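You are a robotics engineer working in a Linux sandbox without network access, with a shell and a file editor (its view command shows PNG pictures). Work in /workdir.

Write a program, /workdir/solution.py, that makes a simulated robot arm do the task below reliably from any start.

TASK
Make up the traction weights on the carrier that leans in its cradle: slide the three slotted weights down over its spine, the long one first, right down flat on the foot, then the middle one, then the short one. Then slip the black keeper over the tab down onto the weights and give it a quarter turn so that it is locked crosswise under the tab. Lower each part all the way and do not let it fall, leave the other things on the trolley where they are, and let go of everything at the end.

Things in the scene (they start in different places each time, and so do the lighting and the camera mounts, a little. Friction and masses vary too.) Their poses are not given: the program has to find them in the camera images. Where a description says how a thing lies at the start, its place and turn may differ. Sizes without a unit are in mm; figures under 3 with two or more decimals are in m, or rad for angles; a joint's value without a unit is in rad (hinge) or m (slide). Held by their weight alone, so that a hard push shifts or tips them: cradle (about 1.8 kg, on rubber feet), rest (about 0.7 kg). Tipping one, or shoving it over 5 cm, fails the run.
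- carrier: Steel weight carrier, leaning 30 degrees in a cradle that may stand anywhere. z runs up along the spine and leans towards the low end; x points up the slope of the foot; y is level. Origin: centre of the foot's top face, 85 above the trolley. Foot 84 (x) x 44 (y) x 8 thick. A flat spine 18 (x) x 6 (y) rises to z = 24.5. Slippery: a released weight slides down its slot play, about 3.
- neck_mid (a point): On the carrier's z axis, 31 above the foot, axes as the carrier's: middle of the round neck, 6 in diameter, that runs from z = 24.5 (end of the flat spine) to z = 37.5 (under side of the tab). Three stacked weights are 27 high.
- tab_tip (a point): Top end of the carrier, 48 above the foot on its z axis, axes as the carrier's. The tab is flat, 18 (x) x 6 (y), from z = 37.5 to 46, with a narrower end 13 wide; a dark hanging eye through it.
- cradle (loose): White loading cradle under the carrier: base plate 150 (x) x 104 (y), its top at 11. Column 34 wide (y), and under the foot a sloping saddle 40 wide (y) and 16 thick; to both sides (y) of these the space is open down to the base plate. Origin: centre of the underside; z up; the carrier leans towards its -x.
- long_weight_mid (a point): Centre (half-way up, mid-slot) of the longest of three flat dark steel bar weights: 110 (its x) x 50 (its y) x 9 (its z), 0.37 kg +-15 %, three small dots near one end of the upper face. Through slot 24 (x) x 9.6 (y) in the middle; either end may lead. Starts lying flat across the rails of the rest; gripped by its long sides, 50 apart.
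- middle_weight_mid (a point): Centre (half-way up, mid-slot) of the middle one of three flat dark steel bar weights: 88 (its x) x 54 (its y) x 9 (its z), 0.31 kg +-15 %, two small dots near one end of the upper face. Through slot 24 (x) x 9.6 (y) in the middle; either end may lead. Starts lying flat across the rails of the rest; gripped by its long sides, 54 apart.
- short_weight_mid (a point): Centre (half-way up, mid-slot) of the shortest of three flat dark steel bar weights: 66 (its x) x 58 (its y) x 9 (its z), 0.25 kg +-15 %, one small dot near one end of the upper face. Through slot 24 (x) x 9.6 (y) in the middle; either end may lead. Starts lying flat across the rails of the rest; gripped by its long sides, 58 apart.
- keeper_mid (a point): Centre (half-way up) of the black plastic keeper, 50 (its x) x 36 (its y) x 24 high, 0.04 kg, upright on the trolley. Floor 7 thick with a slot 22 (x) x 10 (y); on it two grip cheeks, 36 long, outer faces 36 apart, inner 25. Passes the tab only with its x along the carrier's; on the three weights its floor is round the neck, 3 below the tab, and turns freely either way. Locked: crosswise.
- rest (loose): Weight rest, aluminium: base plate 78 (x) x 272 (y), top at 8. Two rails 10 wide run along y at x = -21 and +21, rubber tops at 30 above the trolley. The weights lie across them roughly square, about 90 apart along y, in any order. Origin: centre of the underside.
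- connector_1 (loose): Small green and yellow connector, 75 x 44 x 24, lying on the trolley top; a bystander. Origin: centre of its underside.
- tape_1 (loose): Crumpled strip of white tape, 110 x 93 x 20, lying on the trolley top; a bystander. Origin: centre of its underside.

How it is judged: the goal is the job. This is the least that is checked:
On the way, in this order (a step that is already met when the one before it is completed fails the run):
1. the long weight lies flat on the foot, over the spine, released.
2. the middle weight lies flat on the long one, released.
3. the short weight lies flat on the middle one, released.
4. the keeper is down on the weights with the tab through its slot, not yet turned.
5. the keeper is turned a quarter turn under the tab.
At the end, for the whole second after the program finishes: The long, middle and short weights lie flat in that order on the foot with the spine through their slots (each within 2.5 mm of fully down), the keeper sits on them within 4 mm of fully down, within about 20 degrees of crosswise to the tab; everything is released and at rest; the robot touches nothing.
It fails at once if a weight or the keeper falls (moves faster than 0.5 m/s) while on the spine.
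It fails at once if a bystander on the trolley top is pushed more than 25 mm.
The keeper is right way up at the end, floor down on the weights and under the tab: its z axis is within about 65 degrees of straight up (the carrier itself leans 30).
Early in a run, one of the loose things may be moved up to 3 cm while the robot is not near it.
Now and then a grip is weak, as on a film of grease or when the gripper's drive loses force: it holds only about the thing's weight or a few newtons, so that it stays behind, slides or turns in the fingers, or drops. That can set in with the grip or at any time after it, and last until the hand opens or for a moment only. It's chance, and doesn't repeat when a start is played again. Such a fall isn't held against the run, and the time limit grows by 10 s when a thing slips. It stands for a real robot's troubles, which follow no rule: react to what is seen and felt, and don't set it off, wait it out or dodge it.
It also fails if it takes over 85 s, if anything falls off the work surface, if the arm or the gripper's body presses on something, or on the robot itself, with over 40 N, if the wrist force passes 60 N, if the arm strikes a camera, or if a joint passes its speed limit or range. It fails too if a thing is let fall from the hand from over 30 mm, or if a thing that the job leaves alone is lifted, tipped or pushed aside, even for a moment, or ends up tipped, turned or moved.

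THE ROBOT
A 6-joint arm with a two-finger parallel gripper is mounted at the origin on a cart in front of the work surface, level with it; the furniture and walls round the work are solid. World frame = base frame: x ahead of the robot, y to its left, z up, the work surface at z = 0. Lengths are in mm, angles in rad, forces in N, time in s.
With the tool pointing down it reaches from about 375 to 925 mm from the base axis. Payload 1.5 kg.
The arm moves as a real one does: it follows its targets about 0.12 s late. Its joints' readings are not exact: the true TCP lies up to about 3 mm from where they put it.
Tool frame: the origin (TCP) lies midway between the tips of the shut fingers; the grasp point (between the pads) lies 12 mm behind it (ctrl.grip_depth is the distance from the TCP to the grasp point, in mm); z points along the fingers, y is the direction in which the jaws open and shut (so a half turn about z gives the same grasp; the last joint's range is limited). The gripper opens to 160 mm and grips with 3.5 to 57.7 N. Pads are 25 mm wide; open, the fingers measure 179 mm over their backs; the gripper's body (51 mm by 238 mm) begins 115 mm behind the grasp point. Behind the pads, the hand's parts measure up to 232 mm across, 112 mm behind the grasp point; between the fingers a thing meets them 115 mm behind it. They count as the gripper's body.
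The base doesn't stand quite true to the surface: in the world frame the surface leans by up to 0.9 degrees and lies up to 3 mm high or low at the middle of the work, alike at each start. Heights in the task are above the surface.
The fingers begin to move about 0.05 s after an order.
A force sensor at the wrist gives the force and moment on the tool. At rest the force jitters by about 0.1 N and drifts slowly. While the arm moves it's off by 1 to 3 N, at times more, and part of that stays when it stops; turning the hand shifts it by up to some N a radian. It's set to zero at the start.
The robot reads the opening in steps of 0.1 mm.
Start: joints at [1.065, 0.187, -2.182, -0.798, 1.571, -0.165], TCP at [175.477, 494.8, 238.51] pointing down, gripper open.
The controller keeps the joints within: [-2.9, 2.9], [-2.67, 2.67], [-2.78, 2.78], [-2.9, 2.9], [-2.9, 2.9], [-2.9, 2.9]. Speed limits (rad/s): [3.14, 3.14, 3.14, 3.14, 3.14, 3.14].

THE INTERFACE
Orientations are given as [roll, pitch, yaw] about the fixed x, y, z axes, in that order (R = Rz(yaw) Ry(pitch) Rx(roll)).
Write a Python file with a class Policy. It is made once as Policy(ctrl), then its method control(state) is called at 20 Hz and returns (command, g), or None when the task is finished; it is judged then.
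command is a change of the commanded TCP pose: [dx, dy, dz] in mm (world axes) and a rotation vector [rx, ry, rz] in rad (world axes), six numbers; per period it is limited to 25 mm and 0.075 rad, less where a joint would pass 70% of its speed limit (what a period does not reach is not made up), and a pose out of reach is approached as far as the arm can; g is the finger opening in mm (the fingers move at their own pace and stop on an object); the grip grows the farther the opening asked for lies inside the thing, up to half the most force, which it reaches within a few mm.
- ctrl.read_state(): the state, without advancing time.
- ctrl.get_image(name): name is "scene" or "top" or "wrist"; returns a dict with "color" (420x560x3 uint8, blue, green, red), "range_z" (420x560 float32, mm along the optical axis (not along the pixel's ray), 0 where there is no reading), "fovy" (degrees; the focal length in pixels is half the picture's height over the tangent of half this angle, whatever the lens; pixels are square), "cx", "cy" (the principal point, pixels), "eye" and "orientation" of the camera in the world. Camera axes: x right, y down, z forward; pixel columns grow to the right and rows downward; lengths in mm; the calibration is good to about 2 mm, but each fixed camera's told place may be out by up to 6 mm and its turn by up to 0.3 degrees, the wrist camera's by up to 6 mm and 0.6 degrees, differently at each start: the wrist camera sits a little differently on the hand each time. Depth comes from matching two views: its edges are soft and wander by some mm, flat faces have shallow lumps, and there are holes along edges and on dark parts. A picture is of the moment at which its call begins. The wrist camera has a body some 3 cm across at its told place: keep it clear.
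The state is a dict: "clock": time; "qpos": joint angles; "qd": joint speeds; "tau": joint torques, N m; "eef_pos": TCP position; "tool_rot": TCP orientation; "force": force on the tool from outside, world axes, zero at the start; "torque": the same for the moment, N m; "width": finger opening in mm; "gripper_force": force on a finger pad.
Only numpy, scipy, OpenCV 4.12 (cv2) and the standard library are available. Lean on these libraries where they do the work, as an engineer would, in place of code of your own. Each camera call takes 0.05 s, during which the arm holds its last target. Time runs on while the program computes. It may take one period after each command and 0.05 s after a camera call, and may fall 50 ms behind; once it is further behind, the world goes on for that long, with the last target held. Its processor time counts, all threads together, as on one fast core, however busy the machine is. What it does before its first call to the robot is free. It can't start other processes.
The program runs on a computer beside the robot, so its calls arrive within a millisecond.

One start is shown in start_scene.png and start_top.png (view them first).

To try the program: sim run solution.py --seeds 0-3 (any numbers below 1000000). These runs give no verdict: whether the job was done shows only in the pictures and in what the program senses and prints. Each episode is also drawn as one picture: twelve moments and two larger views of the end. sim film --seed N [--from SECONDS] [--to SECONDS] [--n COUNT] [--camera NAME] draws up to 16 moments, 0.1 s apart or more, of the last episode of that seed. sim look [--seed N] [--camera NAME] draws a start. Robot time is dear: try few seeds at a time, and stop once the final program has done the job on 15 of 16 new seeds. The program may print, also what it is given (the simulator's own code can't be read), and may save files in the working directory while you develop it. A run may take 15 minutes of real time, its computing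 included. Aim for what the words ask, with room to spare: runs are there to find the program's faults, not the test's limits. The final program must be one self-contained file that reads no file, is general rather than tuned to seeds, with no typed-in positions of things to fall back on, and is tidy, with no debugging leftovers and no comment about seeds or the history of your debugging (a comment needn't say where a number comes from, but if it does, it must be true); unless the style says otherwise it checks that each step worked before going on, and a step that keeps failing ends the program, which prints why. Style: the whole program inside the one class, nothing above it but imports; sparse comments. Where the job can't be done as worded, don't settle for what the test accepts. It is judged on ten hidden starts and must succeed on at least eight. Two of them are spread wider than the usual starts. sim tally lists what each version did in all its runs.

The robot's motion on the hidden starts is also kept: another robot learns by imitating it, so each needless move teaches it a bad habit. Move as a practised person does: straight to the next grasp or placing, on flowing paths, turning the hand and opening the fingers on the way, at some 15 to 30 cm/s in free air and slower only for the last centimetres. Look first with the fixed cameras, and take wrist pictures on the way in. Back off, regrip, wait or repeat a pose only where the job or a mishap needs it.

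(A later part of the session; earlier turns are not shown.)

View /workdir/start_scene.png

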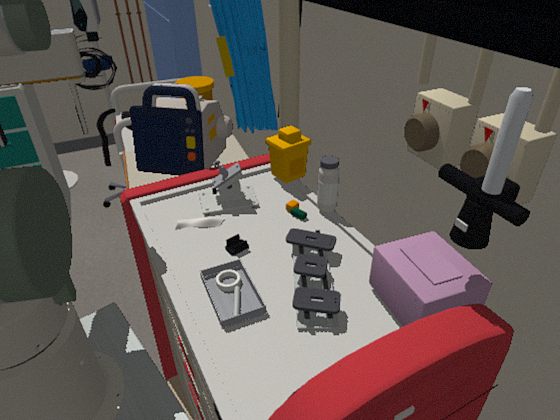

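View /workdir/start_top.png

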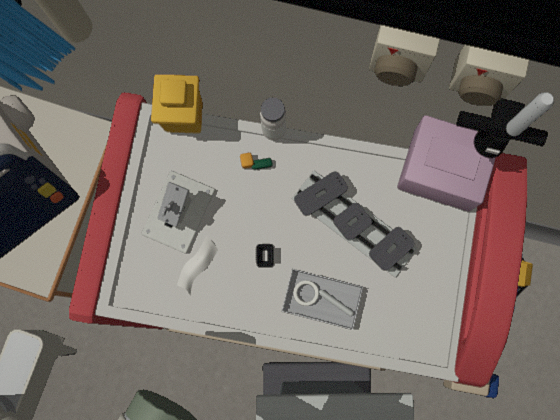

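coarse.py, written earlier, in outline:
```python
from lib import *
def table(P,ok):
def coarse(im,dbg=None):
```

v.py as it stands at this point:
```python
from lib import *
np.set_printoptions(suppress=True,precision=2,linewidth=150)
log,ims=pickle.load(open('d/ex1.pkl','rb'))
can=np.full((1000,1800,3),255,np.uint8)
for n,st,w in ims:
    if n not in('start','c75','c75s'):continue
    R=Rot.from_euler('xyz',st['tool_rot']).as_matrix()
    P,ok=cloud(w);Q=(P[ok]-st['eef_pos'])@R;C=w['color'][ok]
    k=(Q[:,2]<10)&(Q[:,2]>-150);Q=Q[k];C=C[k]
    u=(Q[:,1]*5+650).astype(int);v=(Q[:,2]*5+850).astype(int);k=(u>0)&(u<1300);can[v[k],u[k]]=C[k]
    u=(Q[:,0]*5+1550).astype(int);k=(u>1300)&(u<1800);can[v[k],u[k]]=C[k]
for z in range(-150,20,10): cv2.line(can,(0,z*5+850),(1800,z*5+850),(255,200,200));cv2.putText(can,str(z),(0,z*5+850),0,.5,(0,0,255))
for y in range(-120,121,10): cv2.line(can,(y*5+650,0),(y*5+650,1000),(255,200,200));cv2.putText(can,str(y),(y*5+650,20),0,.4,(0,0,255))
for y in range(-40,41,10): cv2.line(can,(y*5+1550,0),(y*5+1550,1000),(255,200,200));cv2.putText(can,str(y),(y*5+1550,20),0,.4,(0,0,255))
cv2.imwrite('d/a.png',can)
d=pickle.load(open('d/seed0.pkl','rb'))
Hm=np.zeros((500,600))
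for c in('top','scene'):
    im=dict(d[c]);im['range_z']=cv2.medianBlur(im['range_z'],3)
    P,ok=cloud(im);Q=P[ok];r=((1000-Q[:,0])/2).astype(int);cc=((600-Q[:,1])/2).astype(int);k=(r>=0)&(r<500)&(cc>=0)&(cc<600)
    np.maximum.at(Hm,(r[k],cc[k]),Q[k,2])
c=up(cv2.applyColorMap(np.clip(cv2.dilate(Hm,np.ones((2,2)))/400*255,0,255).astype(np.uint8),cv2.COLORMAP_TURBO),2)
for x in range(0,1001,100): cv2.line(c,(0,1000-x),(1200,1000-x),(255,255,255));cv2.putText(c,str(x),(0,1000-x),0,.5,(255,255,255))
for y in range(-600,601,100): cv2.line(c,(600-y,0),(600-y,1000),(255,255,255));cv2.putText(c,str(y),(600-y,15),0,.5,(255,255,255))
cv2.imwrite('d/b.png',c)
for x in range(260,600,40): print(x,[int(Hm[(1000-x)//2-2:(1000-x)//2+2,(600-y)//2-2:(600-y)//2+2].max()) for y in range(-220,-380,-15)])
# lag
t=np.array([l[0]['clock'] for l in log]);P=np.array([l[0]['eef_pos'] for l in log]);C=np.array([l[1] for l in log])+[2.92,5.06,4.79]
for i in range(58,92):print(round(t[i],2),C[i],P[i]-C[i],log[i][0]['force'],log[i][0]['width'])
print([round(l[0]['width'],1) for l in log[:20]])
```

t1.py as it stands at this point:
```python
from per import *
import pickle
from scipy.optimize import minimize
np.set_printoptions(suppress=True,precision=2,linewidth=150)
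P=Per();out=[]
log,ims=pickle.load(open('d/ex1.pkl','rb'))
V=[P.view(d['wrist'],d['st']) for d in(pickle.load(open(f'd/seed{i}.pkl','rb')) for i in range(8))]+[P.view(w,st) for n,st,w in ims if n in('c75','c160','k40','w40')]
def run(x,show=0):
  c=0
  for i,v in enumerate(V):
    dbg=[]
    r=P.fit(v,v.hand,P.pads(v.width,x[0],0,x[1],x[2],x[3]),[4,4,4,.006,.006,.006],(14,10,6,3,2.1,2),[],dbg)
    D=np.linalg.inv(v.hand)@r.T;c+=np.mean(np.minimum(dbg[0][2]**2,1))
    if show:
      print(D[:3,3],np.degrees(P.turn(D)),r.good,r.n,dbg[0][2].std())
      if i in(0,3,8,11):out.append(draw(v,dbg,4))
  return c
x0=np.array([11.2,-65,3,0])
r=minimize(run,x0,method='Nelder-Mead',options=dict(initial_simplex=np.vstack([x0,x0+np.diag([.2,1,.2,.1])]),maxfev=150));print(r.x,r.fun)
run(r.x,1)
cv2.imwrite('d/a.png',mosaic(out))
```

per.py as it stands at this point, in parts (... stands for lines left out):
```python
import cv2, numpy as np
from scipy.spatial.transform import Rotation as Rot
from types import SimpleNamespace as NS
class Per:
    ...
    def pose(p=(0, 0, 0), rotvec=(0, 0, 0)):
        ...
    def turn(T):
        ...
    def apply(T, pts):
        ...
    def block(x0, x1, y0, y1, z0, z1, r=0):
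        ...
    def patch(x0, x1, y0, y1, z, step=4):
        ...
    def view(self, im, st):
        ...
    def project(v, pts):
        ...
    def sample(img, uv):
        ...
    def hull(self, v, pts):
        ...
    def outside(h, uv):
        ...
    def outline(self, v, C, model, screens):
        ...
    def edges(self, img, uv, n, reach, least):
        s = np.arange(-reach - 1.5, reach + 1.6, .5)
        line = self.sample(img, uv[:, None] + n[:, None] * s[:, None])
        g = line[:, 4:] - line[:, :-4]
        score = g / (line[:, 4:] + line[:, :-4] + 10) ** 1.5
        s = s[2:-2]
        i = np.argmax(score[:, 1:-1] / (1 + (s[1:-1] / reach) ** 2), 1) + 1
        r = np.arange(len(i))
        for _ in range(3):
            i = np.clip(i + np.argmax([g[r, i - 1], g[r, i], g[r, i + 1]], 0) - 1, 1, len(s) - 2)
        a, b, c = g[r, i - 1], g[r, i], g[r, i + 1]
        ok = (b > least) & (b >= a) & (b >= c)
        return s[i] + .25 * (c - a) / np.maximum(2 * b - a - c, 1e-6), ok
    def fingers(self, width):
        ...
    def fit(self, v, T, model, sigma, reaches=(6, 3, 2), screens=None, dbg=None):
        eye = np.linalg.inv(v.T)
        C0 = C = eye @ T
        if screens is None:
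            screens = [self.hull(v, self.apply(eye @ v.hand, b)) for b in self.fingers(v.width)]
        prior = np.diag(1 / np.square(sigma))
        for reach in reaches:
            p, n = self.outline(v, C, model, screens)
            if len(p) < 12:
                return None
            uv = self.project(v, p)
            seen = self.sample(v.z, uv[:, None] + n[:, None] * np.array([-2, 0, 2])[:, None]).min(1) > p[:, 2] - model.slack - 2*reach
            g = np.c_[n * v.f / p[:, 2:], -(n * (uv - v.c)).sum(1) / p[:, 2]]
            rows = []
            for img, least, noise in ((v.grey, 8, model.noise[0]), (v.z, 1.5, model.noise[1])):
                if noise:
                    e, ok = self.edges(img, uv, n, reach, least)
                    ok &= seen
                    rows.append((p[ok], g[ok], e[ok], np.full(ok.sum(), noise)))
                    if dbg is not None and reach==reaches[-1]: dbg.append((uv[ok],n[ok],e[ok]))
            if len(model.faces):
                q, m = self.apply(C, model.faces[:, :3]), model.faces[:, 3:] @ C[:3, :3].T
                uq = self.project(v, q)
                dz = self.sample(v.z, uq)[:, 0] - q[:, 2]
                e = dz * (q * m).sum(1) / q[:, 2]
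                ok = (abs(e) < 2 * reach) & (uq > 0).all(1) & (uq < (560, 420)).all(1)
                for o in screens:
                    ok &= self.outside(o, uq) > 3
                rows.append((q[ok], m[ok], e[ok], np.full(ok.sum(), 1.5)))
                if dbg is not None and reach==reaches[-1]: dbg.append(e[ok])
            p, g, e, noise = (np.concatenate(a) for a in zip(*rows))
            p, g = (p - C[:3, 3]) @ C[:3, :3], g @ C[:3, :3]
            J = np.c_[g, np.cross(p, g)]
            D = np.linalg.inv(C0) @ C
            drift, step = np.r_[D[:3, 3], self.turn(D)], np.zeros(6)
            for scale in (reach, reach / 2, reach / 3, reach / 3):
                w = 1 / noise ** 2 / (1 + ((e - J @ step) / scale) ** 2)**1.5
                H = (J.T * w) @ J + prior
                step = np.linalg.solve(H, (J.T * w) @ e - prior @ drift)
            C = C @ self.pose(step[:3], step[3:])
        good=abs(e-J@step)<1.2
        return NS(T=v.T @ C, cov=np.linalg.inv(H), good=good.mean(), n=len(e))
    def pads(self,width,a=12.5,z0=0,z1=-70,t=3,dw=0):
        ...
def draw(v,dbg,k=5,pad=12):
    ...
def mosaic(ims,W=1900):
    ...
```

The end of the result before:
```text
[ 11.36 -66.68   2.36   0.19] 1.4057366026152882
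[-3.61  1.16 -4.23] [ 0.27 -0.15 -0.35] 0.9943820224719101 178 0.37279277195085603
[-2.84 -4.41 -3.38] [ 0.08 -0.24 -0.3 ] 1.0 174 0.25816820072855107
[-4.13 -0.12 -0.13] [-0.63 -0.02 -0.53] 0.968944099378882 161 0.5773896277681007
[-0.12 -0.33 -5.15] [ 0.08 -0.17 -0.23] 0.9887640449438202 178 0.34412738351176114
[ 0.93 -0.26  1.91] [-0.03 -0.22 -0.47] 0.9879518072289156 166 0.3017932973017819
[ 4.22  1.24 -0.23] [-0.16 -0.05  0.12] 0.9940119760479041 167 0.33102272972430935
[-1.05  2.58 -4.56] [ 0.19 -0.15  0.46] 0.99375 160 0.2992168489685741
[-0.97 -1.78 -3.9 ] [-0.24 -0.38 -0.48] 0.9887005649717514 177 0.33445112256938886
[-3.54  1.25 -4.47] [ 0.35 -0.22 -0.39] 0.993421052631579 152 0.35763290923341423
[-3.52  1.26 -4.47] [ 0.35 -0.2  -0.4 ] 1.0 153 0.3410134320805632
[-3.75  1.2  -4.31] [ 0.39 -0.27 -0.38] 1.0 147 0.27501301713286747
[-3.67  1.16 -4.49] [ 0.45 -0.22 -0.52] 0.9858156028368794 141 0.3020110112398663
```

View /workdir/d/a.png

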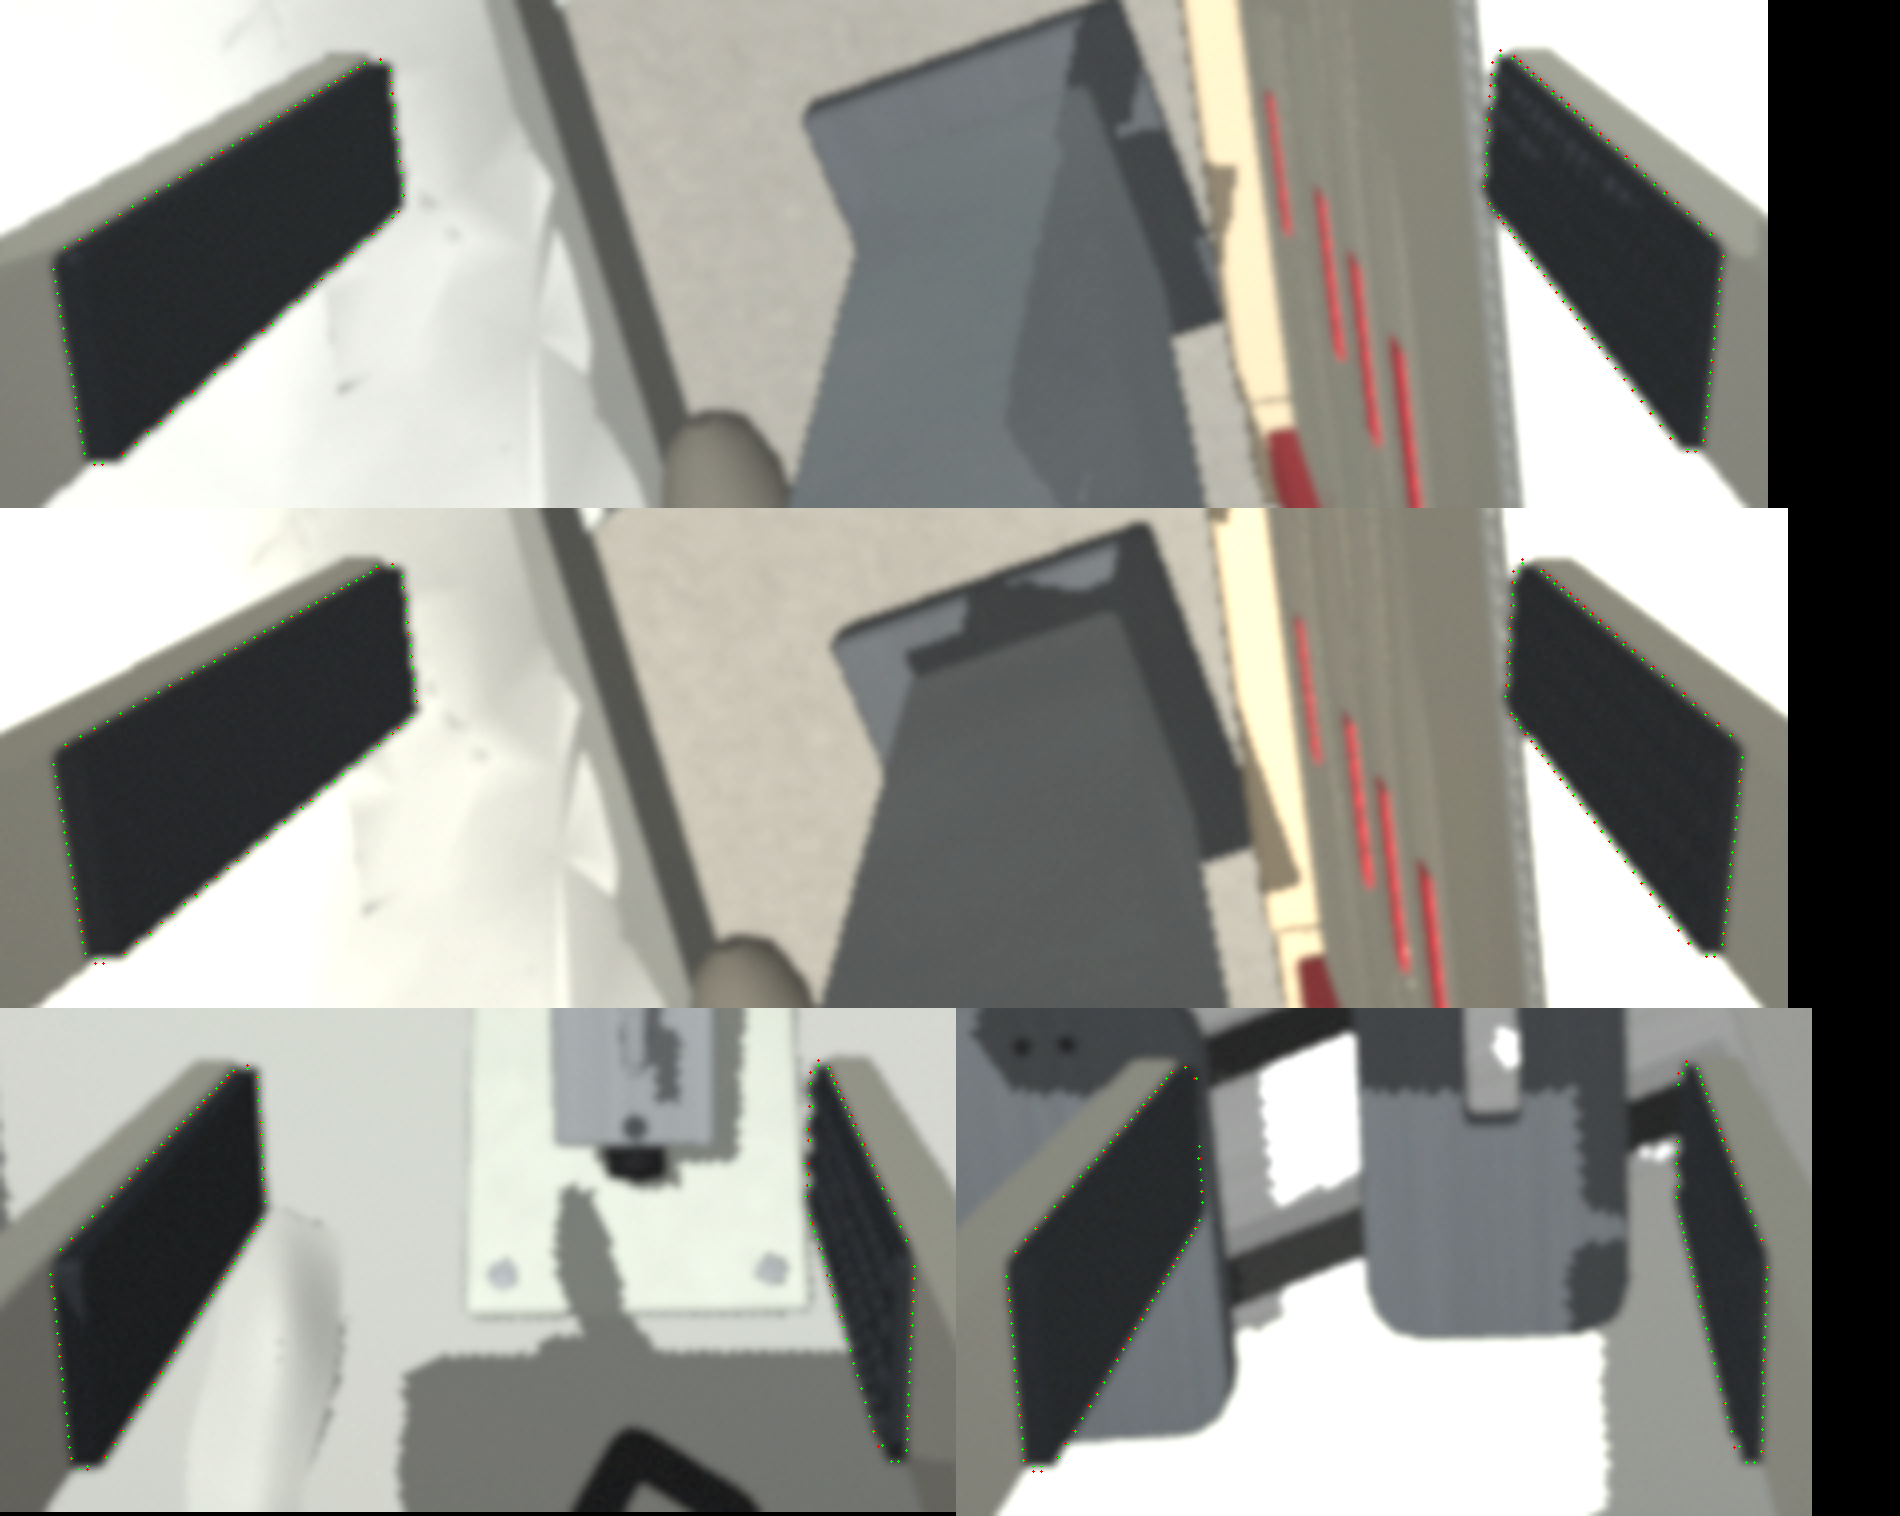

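```bash
cd /workdir; sed -i 's/x0=np.array(\[11.2,-65,3,0\])/x0=np.array([11.0,-67.5,2.7,0.1])/; s/x\[0\],0,x\[1\]/x[0],-1.5,x[1]/' t1.py; python3 t1.py
cat > t2.py <<'E'
from per import *
import pickle,time
from coarse import coarse
np.set_printoptions(suppress=True,precision=2,linewidth=170)
P=Per();out=[]
log,ims=pickle.load(open('d/ex1.pkl','rb'))
o=coarse(pickle.load(open('d/seed0.pkl','rb'))['top'])
V={n:P.view(w,st) for n,st,w in ims}
v=V['start'];r=P.fit(v,v.hand,P.pads(v.width,11,-1.5,-67.5,2.7,.1),[4,4,4,.006,.006,.006],(14,10,6,3,2,2),[])
fix=np.linalg.inv(np.linalg.inv(v.hand)@r.T)
for v in V.values(): v.T=v.hand@fix@np.linalg.inv(v.hand)@v.T
def slab(L,W,t,r,a,b,noise):
    f=P.patch(-L/2+5,L/2-5,-W/2+4,W/2-4,t);f=f[(abs(f[:,0])>a+3)|(abs(f[:,1])>b+3)]
    return NS(solids=[P.block(-L/2,L/2,-W/2,W/2,0,t,r)],rims=[P.block(-a,a,-b,b,z,z)[:4] for z in(0,t)],faces=f,noise=noise,slack=8)
def show(n,r):
    print('%8s'%n,r.T[:3,3],np.degrees(Rot.from_matrix(r.T[:3,:3]).as_euler('xyz')),round(r.good,2),r.n,[round(float(np.median(d[2] if isinstance(d,tuple) else d)),2) for d in dbg])
for noise in((.7,0),(0,1.5),(.7,1.5)):
  print(noise)
  for n in('w150_mv','w150','w40_mv','w40'):
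    dbg=[];k=o[0];t=time.time()
    r=P.fit(V[n],P.pose(k[:3]-[0,0,9],[0,0,k[3]]),slab(110,50,9,8,12,4.8,noise),[9,9,9,.1,.1,.1],(10,6,3,2),None,dbg);show(n,r)
    if n in('w40','w150') and noise==(.7,1.5):out.append(draw(V[n],dbg))
  print(time.time()-t)
  for n in('k40_mv','k40'):
    dbg=[];k=o[3];m=slab(50,36,7,8,11,5,noise);m.faces=m.faces[abs(m.faces[:,1])<9];m.solids+=[P.block(-18,18,12.5,18,7,24),P.block(-18,18,-18,-12.5,7,24)];m.slack=25
    r=P.fit(V[n],P.pose(k[:3]-[0,0,24],[0,0,k[3]]),m,[9,9,9,.1,.1,.1],(10,6,3,2),None,dbg);show(n,r)
    if noise==(.7,1.5):out.append(draw(V[n],dbg))
k=o['car'];lean=P.pose([0,0,85],[0,-np.pi/6,0])
foot=P.apply(lean,P.block(-42,42,-22,22,-8,0));f=P.patch(-38,38,-18,18,0);f=f[abs(f[:,1])>8];f=np.c_[P.apply(lean,f[:,:3]),f[:,3:]@lean[:3,:3].T]
pl=P.patch(-66,66,-46,46,11,8);pl=pl[abs(pl[:,1])>35]
for name,m in dict(foot=NS(solids=[foot],rims=[],faces=f,noise=(0,1),slack=8),plate=NS(solids=[P.block(-75,75,-52,52,3,11)],rims=[],faces=pl,noise=(0,1),slack=8)).items():
  print(name)
  for n in('c160_mv','c160','c75_mv','c75','c75s','k40_mv','k40'):
    dbg=[]
    r=P.fit(V[n],P.pose(k[:3]-[0,0,85],[0,0,k[3]]),m,[9,9,9,.1,.1,.1],(10,6,3,2),None,dbg)
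    if name=='foot':r.T=r.T@P.pose([0,0,85])
    show(n,r)
    if n=='c75':out.append(draw(V[n],dbg))
cv2.imwrite('d/a.png',mosaic(out))
E
python3 t2.py
```

View /workdir/d/a.png

```text
[ 11.34 -68.16   2.39   0.17] 1.399707832696203
[-3.62  1.15 -2.74] [ 0.27 -0.15 -0.35] 0.9943820224719101 178 0.36824168937485696
[-2.85 -4.41 -1.9 ] [ 0.07 -0.24 -0.3 ] 1.0 174 0.2588642336990093
[-4.12 -0.11  1.36] [-0.62 -0.03 -0.53] 0.96875 160 0.5800924252563022
[-0.12 -0.34 -3.66] [ 0.09 -0.17 -0.23] 0.9831460674157303 178 0.3422274256070652
[ 0.93 -0.26  3.42] [-0.01 -0.23 -0.47] 0.9939759036144579 166 0.30459101095411706
[4.22 1.24 1.26] [-0.15 -0.06  0.13] 0.9940119760479041 167 0.3296399440156293
[-1.05  2.58 -3.07] [ 0.17 -0.15  0.46] 0.9875 160 0.306737001958485
[-0.96 -1.77 -2.42] [-0.24 -0.37 -0.48] 1.0 177 0.3341886836509031
[-3.52  1.23 -2.96] [ 0.36 -0.19 -0.39] 0.993421052631579 152 0.3595275380979832
[-3.51  1.25 -2.96] [ 0.36 -0.18 -0.4 ] 1.0 153 0.341725434746602
[-3.75  1.19 -2.81] [ 0.39 -0.26 -0.38] 1.0 147 0.27137264714259995
[-3.65  1.14 -2.98] [ 0.45 -0.19 -0.54] 0.9858156028368794 141 0.29980766232790296
(0.7, 0)
 w150_mv [ 450.76 -156.05   24.68] [  1.48   1.06 -30.63] 0.92 365 [-0.51, 0.06]
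    w150 [ 451.84 -156.65   26.13] [  0.42   0.77 -30.09] 0.94 352 [-0.3, 0.03]
  w40_mv [ 451.41 -156.82   26.23] [  0.37   0.62 -29.94] 0.95 367 [-0.33, 0.06]
     w40 [ 451.49 -157.18   26.31] [  0.67   0.66 -30.34] 0.93 405 [-0.36, 0.13]
0.0053861141204833984
  k40_mv [383.14 275.33   0.41] [ 1.52  2.74 32.22] 0.93 91 [-0.4, 0.69]
     k40 [382.4  274.6   -2.57] [ 1.67  2.4  32.84] 0.86 111 [-0.44, 2.0]
(0, 1.5)
 w150_mv [ 451.02 -155.89   24.82] [  0.75   1.08 -30.34] 0.93 374 [-0.6, -0.0]
    w150 [ 452.42 -156.01   26.16] [  0.66   0.81 -30.16] 0.97 373 [-0.04, 0.03]
  w40_mv [ 451.79 -156.17   26.32] [  0.71   0.71 -29.93] 0.95 383 [0.05, 0.02]
     w40 [ 451.27 -156.81   26.42] [  0.62   0.8  -29.94] 0.96 423 [-0.29, 0.01]
0.005437135696411133
  k40_mv [382.97 275.57   1.32] [ 1.23  1.45 33.96] 0.96 89 [-0.1, 0.01]
     k40 [383.1  275.75   1.36] [ 3.24  0.18 32.11] 0.89 109 [-0.18, 0.04]
(0.7, 1.5)
 w150_mv [ 450.82 -156.01   24.65] [  1.81   1.08 -30.54] 0.89 479 [-0.49, -0.48, 0.07]
    w150 [ 451.9  -156.56   26.13] [  0.47   0.77 -30.09] 0.91 465 [-0.3, -0.14, 0.06]
  w40_mv [ 451.45 -156.73   26.2 ] [  0.41   0.61 -30.  ] 0.91 490 [-0.29, -0.07, 0.06]
     w40 [ 451.5  -157.11   26.29] [  0.77   0.62 -30.23] 0.91 566 [-0.34, -0.28, 0.18]
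0.009226799011230469
  k40_mv [383.01 275.28   0.37] [ 1.4   2.88 32.54] 0.92 166 [-0.37, -0.14, 0.69]
     k40 [382.3  274.76  -2.63] [ 2.04  2.38 32.61] 0.86 202 [-0.38, 0.06, 2.43]
foot
 c160_mv [520.17 220.35  90.39] [  0.71   1.17 -24.7 ] 0.91 152 [-0.2, -0.08]
    c160 [520.66 219.68  91.91] [  0.29   1.07 -24.79] 0.96 157 [0.21, -0.01]
  c75_mv [526.41 234.69  89.67] [  0.12   1.05 -24.65] 0.96 169 [0.08, 0.02]
     c75 [526.4  233.89  90.13] [  0.35   1.19 -24.48] 0.95 184 [-0.05, 0.07]
    c75s [521.87 235.89  88.02] [  0.24   0.78 -24.83] 0.98 145 [-0.09, 0.14]
  k40_mv [524.87 230.82  89.68] [  3.49   1.57 -30.14] 0.81 136 [0.14, -0.11]
     k40 [524.96 228.04  90.29] [ -1.93   1.51 -21.22] 0.88 116 [-0.01, -0.02]
plate
 c160_mv [529.33 217.44  -2.67] [  0.48   1.16 -25.37] 0.86 120 [-0.18, -0.01]
    c160 [507.51 226.98  -0.87] [  0.39   1.12 -25.04] 0.92 165 [-0.2, 0.11]
  c75_mv [516.84 239.82  -0.89] [  0.48   0.79 -24.6 ] 0.91 194 [-0.36, 0.15]
     c75 [522.95 236.49  -0.96] [  0.43   0.95 -24.59] 0.89 167 [-0.54, 0.02]
    c75s [529.   225.72  -3.08] [  6.13   3.04 -21.01] 0.63 27 [0.46, -2.74]
  k40_mv [526.49 234.86  -2.2 ] [  1.55   1.35 -25.22] 0.83 168 [-0.45, 0.36]
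     k40 [523.64 227.49  -1.28] [  0.27   1.05 -30.86] 0.91 77 [-0.04, -0.11]
```

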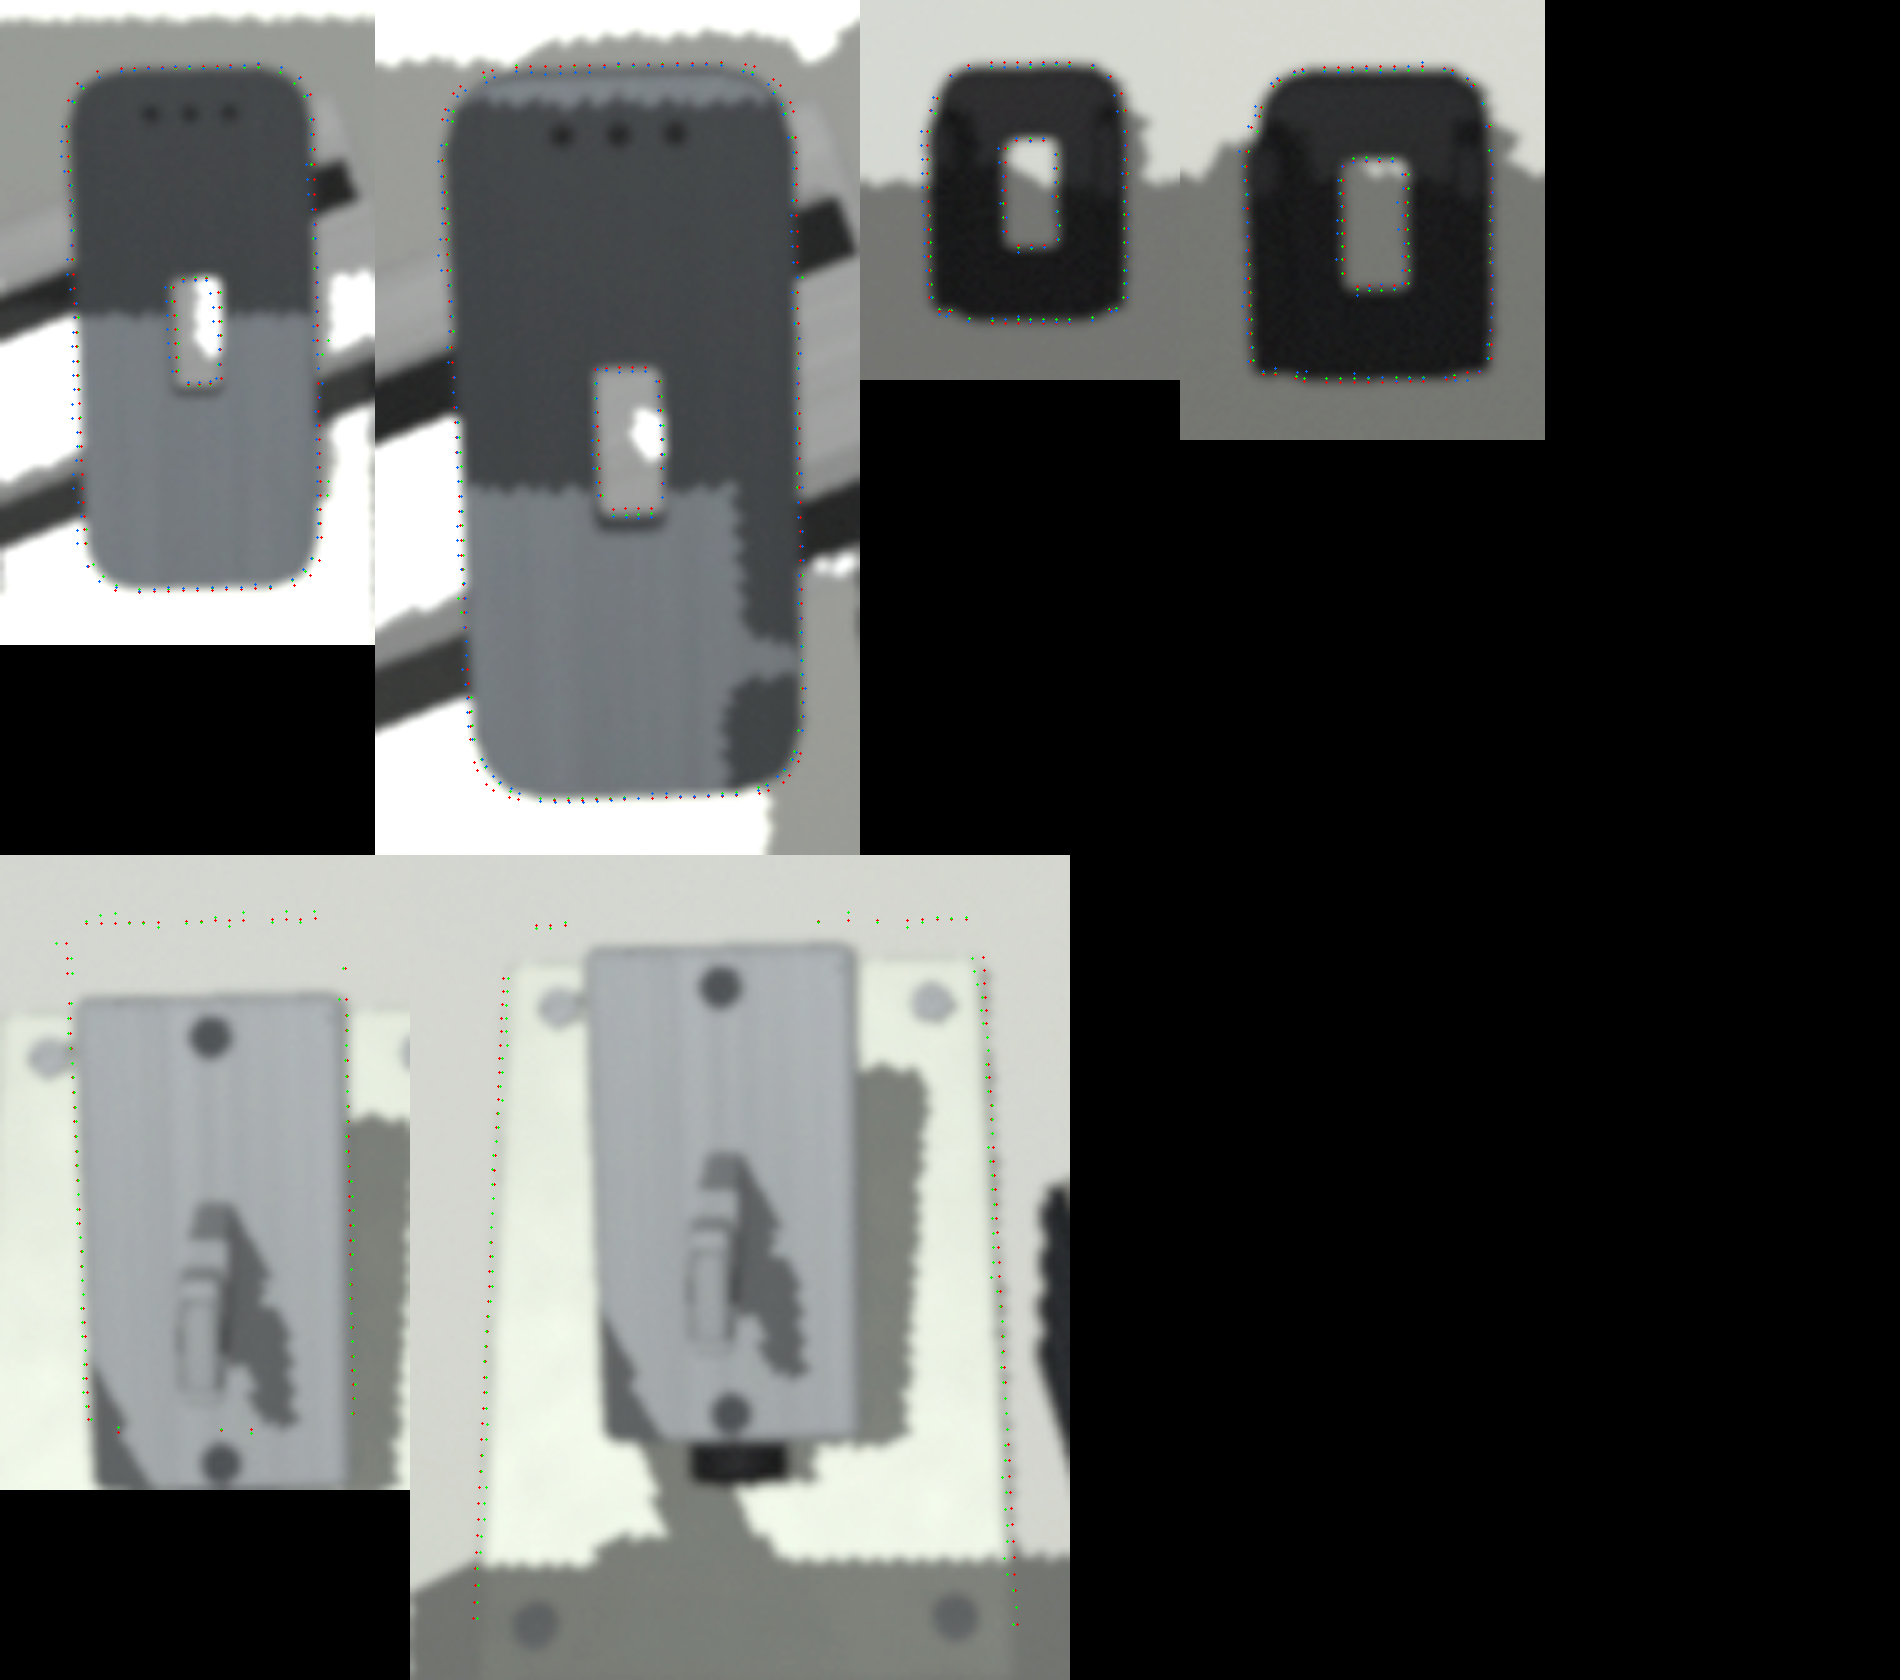

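```bash
cd /workdir; python3 - <<'E'
s=open('per.py').read()
s=s.replace("score = g / (line[:, 4:] + line[:, :-4] + 10) ** 1.5","score = g / (line[:, 4:] + line[:, :-4] + 10) ** 1.5")
s=s.replace("    def pads(",'''    def cloud(self, v, stride):
        y, x = np.mgrid[:420:stride, :560:stride]
        z = v.z[::stride, ::stride]
        return self.apply(v.T, np.stack([(x - v.c[0]) / v.f * z, (y - v.c[1]) / v.f * z, z], -1)[z > 0])
    def search(self, v, T, solids, low, high, span=40, turns=np.radians(np.arange(-18, 19, 6))):
        q = self.apply(np.linalg.inv(T), self.cloud(v, 2))
        half = 35 + span // 2
        q = q[(abs(q[:, :2]) < 2 * half).all(1) & (q[:, 2] < high)]
        i = np.round(q[:, :2] / 2).astype(int) + half
        plan = np.zeros((2 * half + 1,) * 2, np.float32)
        for level, k in ((-1, q[:, 2] < low), (1, q[:, 2] >= low)):
            plan[i[k, 1], i[k, 0]] = level
        best = (-1e9,)
        for a in turns:
            shape = np.zeros((71, 71), np.uint8)
            for s in solids:
                xy = self.apply(self.pose(rotvec=(0, 0, a)), s)[:, :2] / 2 + 35
                cv2.fillConvexPoly(shape, cv2.convexHull(np.round(xy).astype(np.int32)), 1)
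            stencil = 2 * shape.astype(np.float32) - cv2.dilate(shape, np.ones((9, 9)))
            _, top, _, at = cv2.minMaxLoc(cv2.matchTemplate(plan, stencil, cv2.TM_CCORR))
            best = max(best, (top / abs(stencil).sum(), a, at))
        score, a, at = best
        return T @ self.pose((2 * at[0] - span, 2 * at[1] - span, 0), (0, 0, a)),score
    def pads(''')
s=s.replace("for img, least, noise in ((v.grey, 8, model.noise[0]), (v.z, 1.5, model.noise[1])):","for img, least, noise in ((v.grey, 8, model.noise[0]), (v.z, 2, model.noise[1])):")
open('per.py','w').write(s)
s=open('t2.py').read()
s=s[:s.index('for noise in')]+s[s.index("k=o['car']"):s.index("for name,m")]+'''
tab=P.apply(lean,np.vstack([P.block(-9,9,-3,3,37.5,46),P.block(-6.5,6.5,-3,3,46,48)]))
for name,m in dict(foot=NS(solids=[foot],rims=[],faces=f,noise=(0,1),slack=8),plate=NS(solids=[P.block(-75,75,-52,52,3,11)],rims=[],faces=pl,noise=(0,1),slack=8),tab=NS(solids=[tab],rims=[],faces=np.r_[f,pl],noise=(0,1),slack=8)).items():
  print(name)
  for n in('c160_mv','c160','c75_mv','c75','c75s','k40_mv','k40'):
    dbg=[];t=time.time()
    T,sc=P.search(V[n],P.pose(k[:3]-[0,0,85],[0,0,k[3]]),[foot],50,135);t=time.time()-t
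    if name=='tab':T=P.fit(V[n],T,NS(solids=[foot],rims=[],faces=f,noise=(0,1),slack=8),[9,9,9,.1,.1,.1]).T
    r=P.fit(V[n],T,m,[9,9,9,.1,.1,.1] if name!='tab' else [9,9,9,.1,.1,.001],(10,6,3,2) if name!='tab' else(3,2),None,dbg)
    r.T=r.T@lean@P.pose([0,0,44],[0,np.pi/6,0])
    print(round(sc,2),round(t,3),end='');show(n,r)
    if n in('c75','c160_mv'):out.append(draw(V[n],dbg))
cv2.imwrite('d/a.png',mosaic(out))
'''
open('t3.py','w').write(s.replace("11,-1.5,-67.5,2.7,.1","11.3,-1.5,-68.2,2.4,.17"))
E
python3 t3.py
```

View /workdir/d/a.png

```text
foot
0.5 0.009 c160_mv [488.18 234.83 121.94] [  0.41   1.27 -25.21] 0.96 193 [-0.15, 0.05]
0.58 0.008    c160 [488.42 234.37 123.02] [  0.5    0.85 -25.29] 0.97 199 [-0.06, 0.01]
0.66 0.008  c75_mv [498.11 247.47 123.18] [  0.17   0.93 -24.74] 0.99 206 [-0.08, 0.02]
0.72 0.008     c75 [497.62 246.97 123.18] [  0.17   0.81 -24.76] 0.97 220 [-0.18, 0.05]
0.46 0.008    c75s [496.49 246.77 123.38] [  0.51   0.9  -24.44] 0.98 143 [-0.09, -0.0]
0.71 0.008  k40_mv [497.08 247.23 122.56] [  0.31   0.77 -25.  ] 0.96 242 [-0.38, 0.19]
0.72 0.008     k40 [496.7  246.55 121.91] [  0.68   0.27 -24.7 ] 0.85 285 [-0.49, 0.76]
plate
0.5 0.008 c160_mv [489.56 234.19 122.04] [  0.45   1.56 -24.96] 0.89 167 [-0.34, 0.17]
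0.58 0.008    c160 [488.96 234.49 122.91] [  0.31   1.18 -25.07] 0.91 165 [-0.22, 0.1]
0.66 0.008  c75_mv [497.58 247.39 122.76] [  0.37   0.85 -24.62] 0.92 194 [-0.35, 0.13]
0.72 0.008     c75 [496.63 247.3  122.94] [  0.43   1.05 -24.78] 0.92 167 [-0.46, 0.17]
0.46 0.008    c75s [494.23 246.92 123.15] [  0.56   0.15 -24.88] 0.95 56 [-0.01, 0.12]
0.71 0.008  k40_mv [498.06 245.19 122.27] [  1.09   2.09 -25.01] 0.84 224 [-0.35, 0.72]
0.72 0.008     k40 [498.4  242.79 121.59] [  1.83   2.45 -24.93] 0.85 240 [-0.14, 1.36]
tab
0.5 0.007 c160_mv [487.81 234.51 121.91] [  0.39   1.29 -25.16] 0.94 194 [-0.15, -0.0]
0.58 0.007    c160 [487.96 234.06 122.83] [  0.54   1.13 -25.29] 0.98 202 [-0.0, -0.04]
0.66 0.008  c75_mv [497.65 247.52 122.9 ] [  0.32   0.88 -24.72] 0.96 208 [0.02, -0.03]
0.72 0.007     c75 [497.6  246.62 123.3 ] [  0.38   1.05 -24.77] 0.97 208 [0.22, 0.01]
0.46 0.007    c75s [497.35 247.17 123.75] [  0.48   0.89 -24.39] 0.95 115 [-0.33, -0.02]
0.71 0.008  k40_mv [497.02 246.91 122.97] [  0.44   1.12 -24.98] 0.96 201 [-0.37, 0.1]
0.72 0.008     k40 [497.22 246.95 123.04] [  0.16   1.31 -24.66] 0.91 204 [-0.57, 0.09]
```

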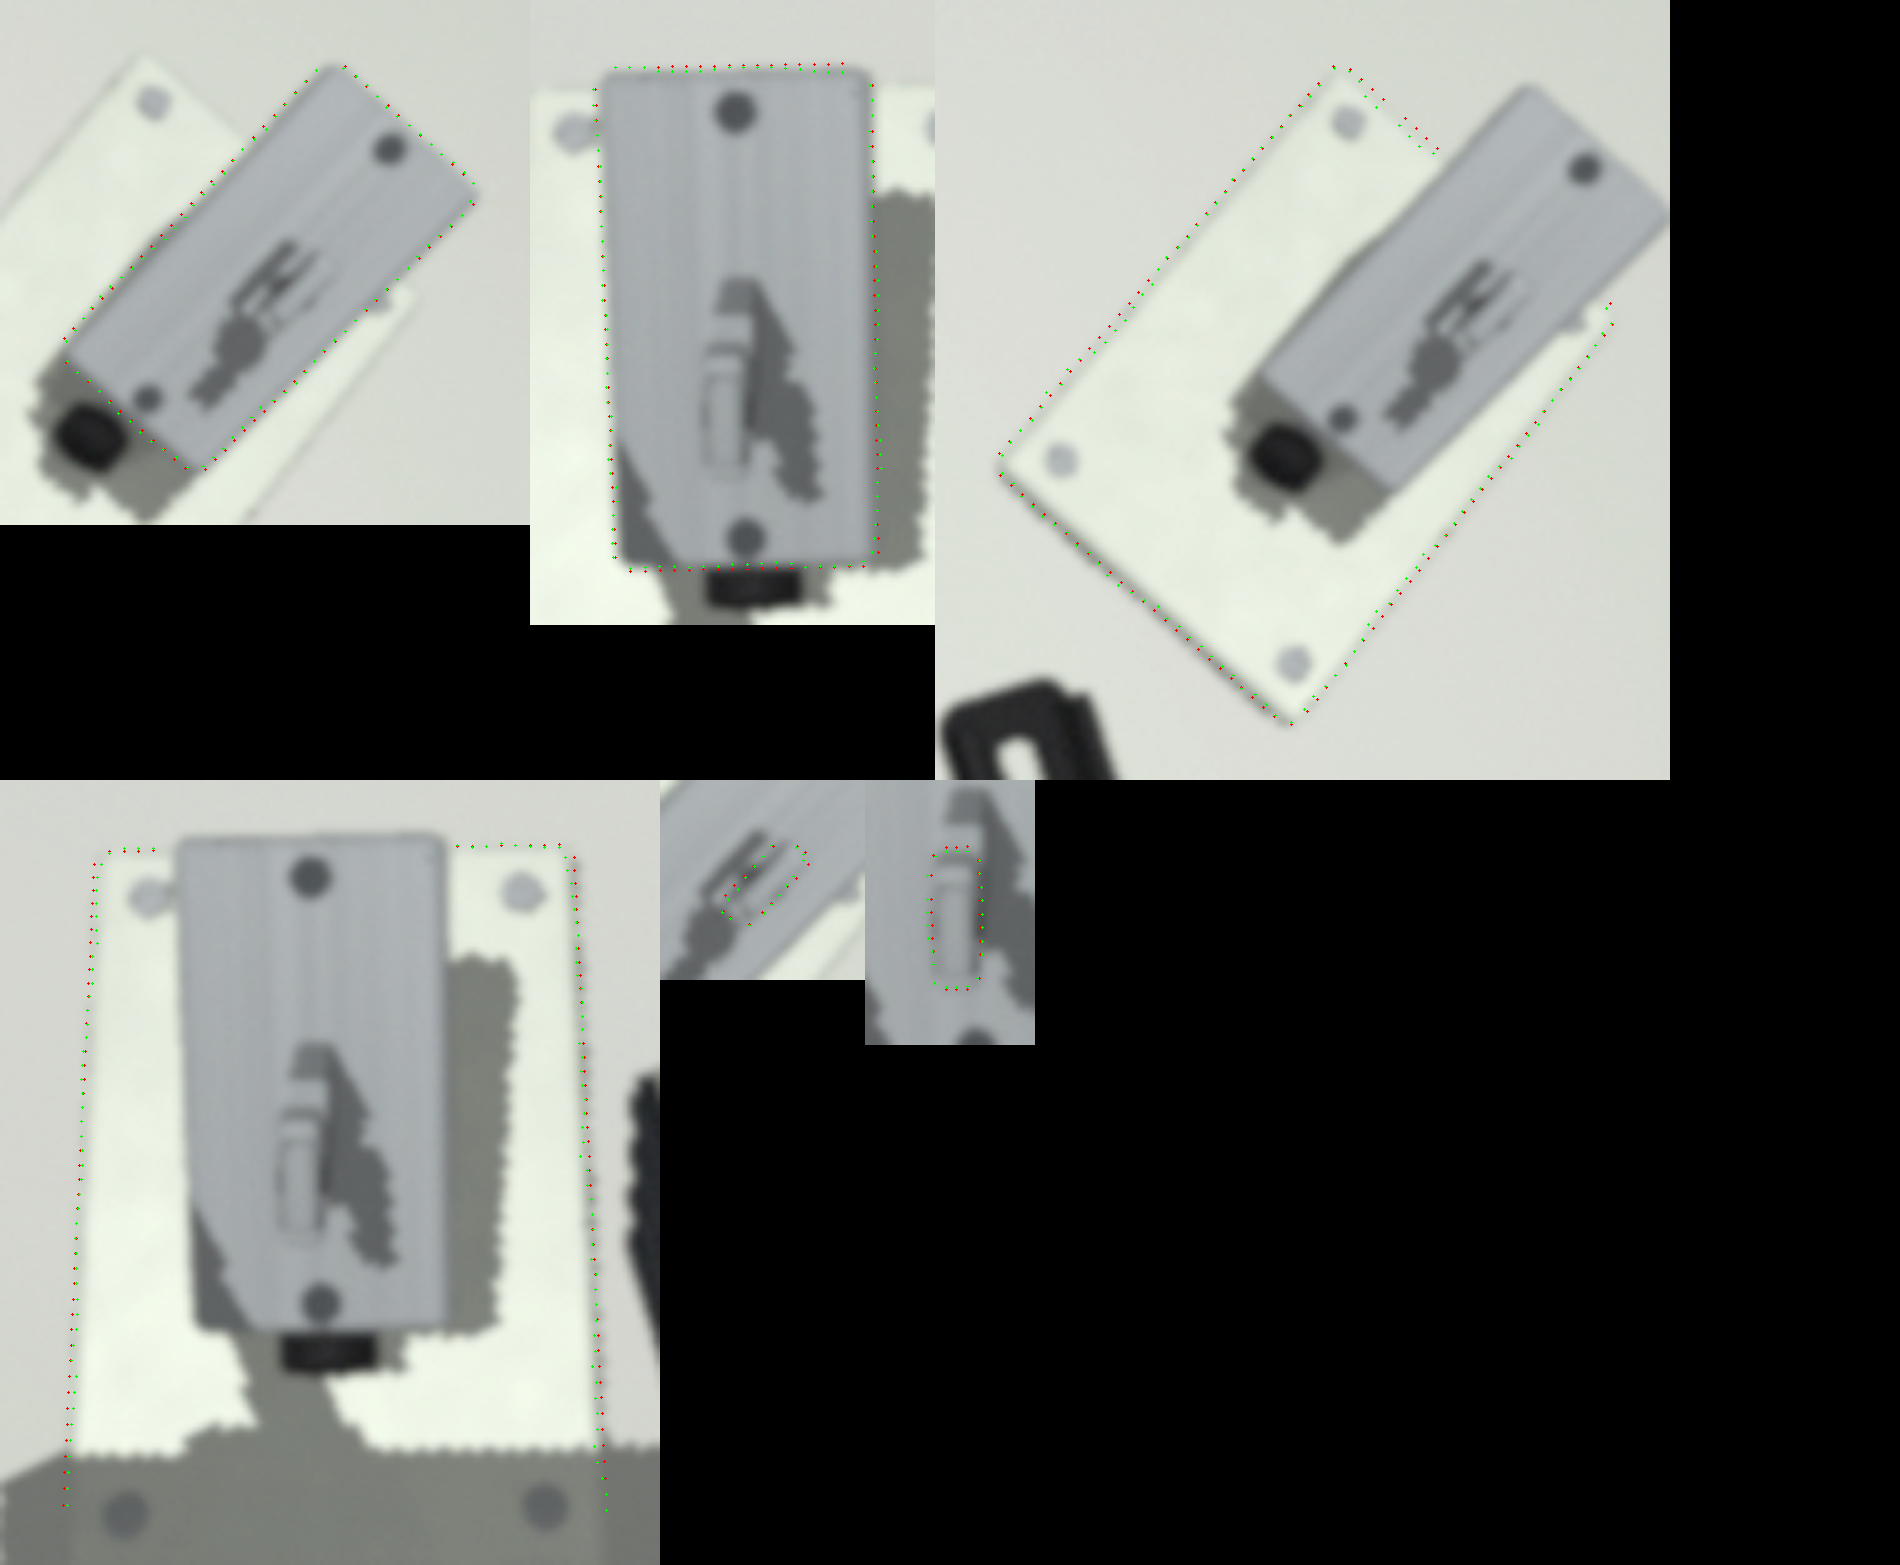

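```bash
cd /workdir; sed -n '1,/^def slab/p' t3.py | head -n -1 > t4.py; cat >> t4.py <<'E'
for i in range(4):
  d=pickle.load(open(f'd/seed{i}.pkl','rb'));v=P.view(d['wrist'],d['st'])
  g=v.grey;u=np.arange(10,550,10);G=abs(np.diff(g[360:400][:,u],axis=0))**3
  y=(G*np.arange(39)[:,None]).sum(0)/G.sum(0);print(np.round(y-np.polyval(np.polyfit(u,y,1),u),1)[::2])
o=[]
for n in('w40','k40','c160','w150'):
    v=V[n];Q=P.cloud(v,1) if (v.z>0).all() else None
    y,x=np.mgrid[:420,:560];z=v.z;Q=P.apply(v.T,np.stack([(x-v.c[0])/v.f*z,(y-v.c[1])/v.f*z,z],-1).reshape(-1,3))
    A=np.c_[Q[:,:2],np.ones(len(Q))];k=abs(Q[:,2])<8
    for t in(4,2,1.5,1.5):c=np.linalg.lstsq(A[k],Q[k,2],rcond=None)[0];k=abs(A@c-Q[:,2])<t
    print(n,c*[57.3,57.3,1],c@[500,100,1]);o.append(cv2.applyColorMap(np.clip((Q[:,2]-A@c)*42+128,0,255).astype(np.uint8).reshape(420,560),cv2.COLORMAP_TURBO))
cv2.imwrite('d/a.png',mosaic(o,1120))
E
python3 t4.py
```

View /workdir/d/a.png

```text
[-3.7  0.2  0.3  0.5  0.6  0.7 -0.2 -0.3 -0.1  1.4  0.6  0.4  0.   0.3  0.2  0.2  0.   1.2 -8.2  1.3 -0.1  0.  -0.2  0.8  0.7  0.8  0.6]
[ 0.6  0.7  0.8 -0.3 -0.2 -0.2 -0.2 -0.   0.  -0.5 -0.2 -0.3 -0.2 -0.3 -0.3 -0.3 -0.8  0.3 -1.4 -0.1 -0.1 -0.3  1.4  1.1  1.6 -1.  -1.4]
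[-3.8 -0.2  0.6  0.4  0.2 -0.  -0.2 -0.5 -0.5  1.1  1.   1.1  1.   1.1  1.1  0.3 -0.6 -0.8 -5.   0.6 -0.  -0.2 -5.2  0.5  0.4  0.4  0.3]
[ 3.   2.6  2.2  1.8  1.3  1.   0.6  0.1 -0.3 -0.8 -1.5 -1.9 -2.6 -3.  -3.4 -4.  -4.6  1.2 -5.2 -5.6 -5.9 -6.3 -6.9  6.6  9.2 11.3 -0.8]
w40 [-0.53  0.86  3.49] 0.32457201925672363
k40 [-0.91  0.83  3.87] -2.5894568021260604
c160 [-0.79  0.75  3.18] -2.360407114046075
w150 [-0.57  0.88  3.57] 0.11637191046605944
```

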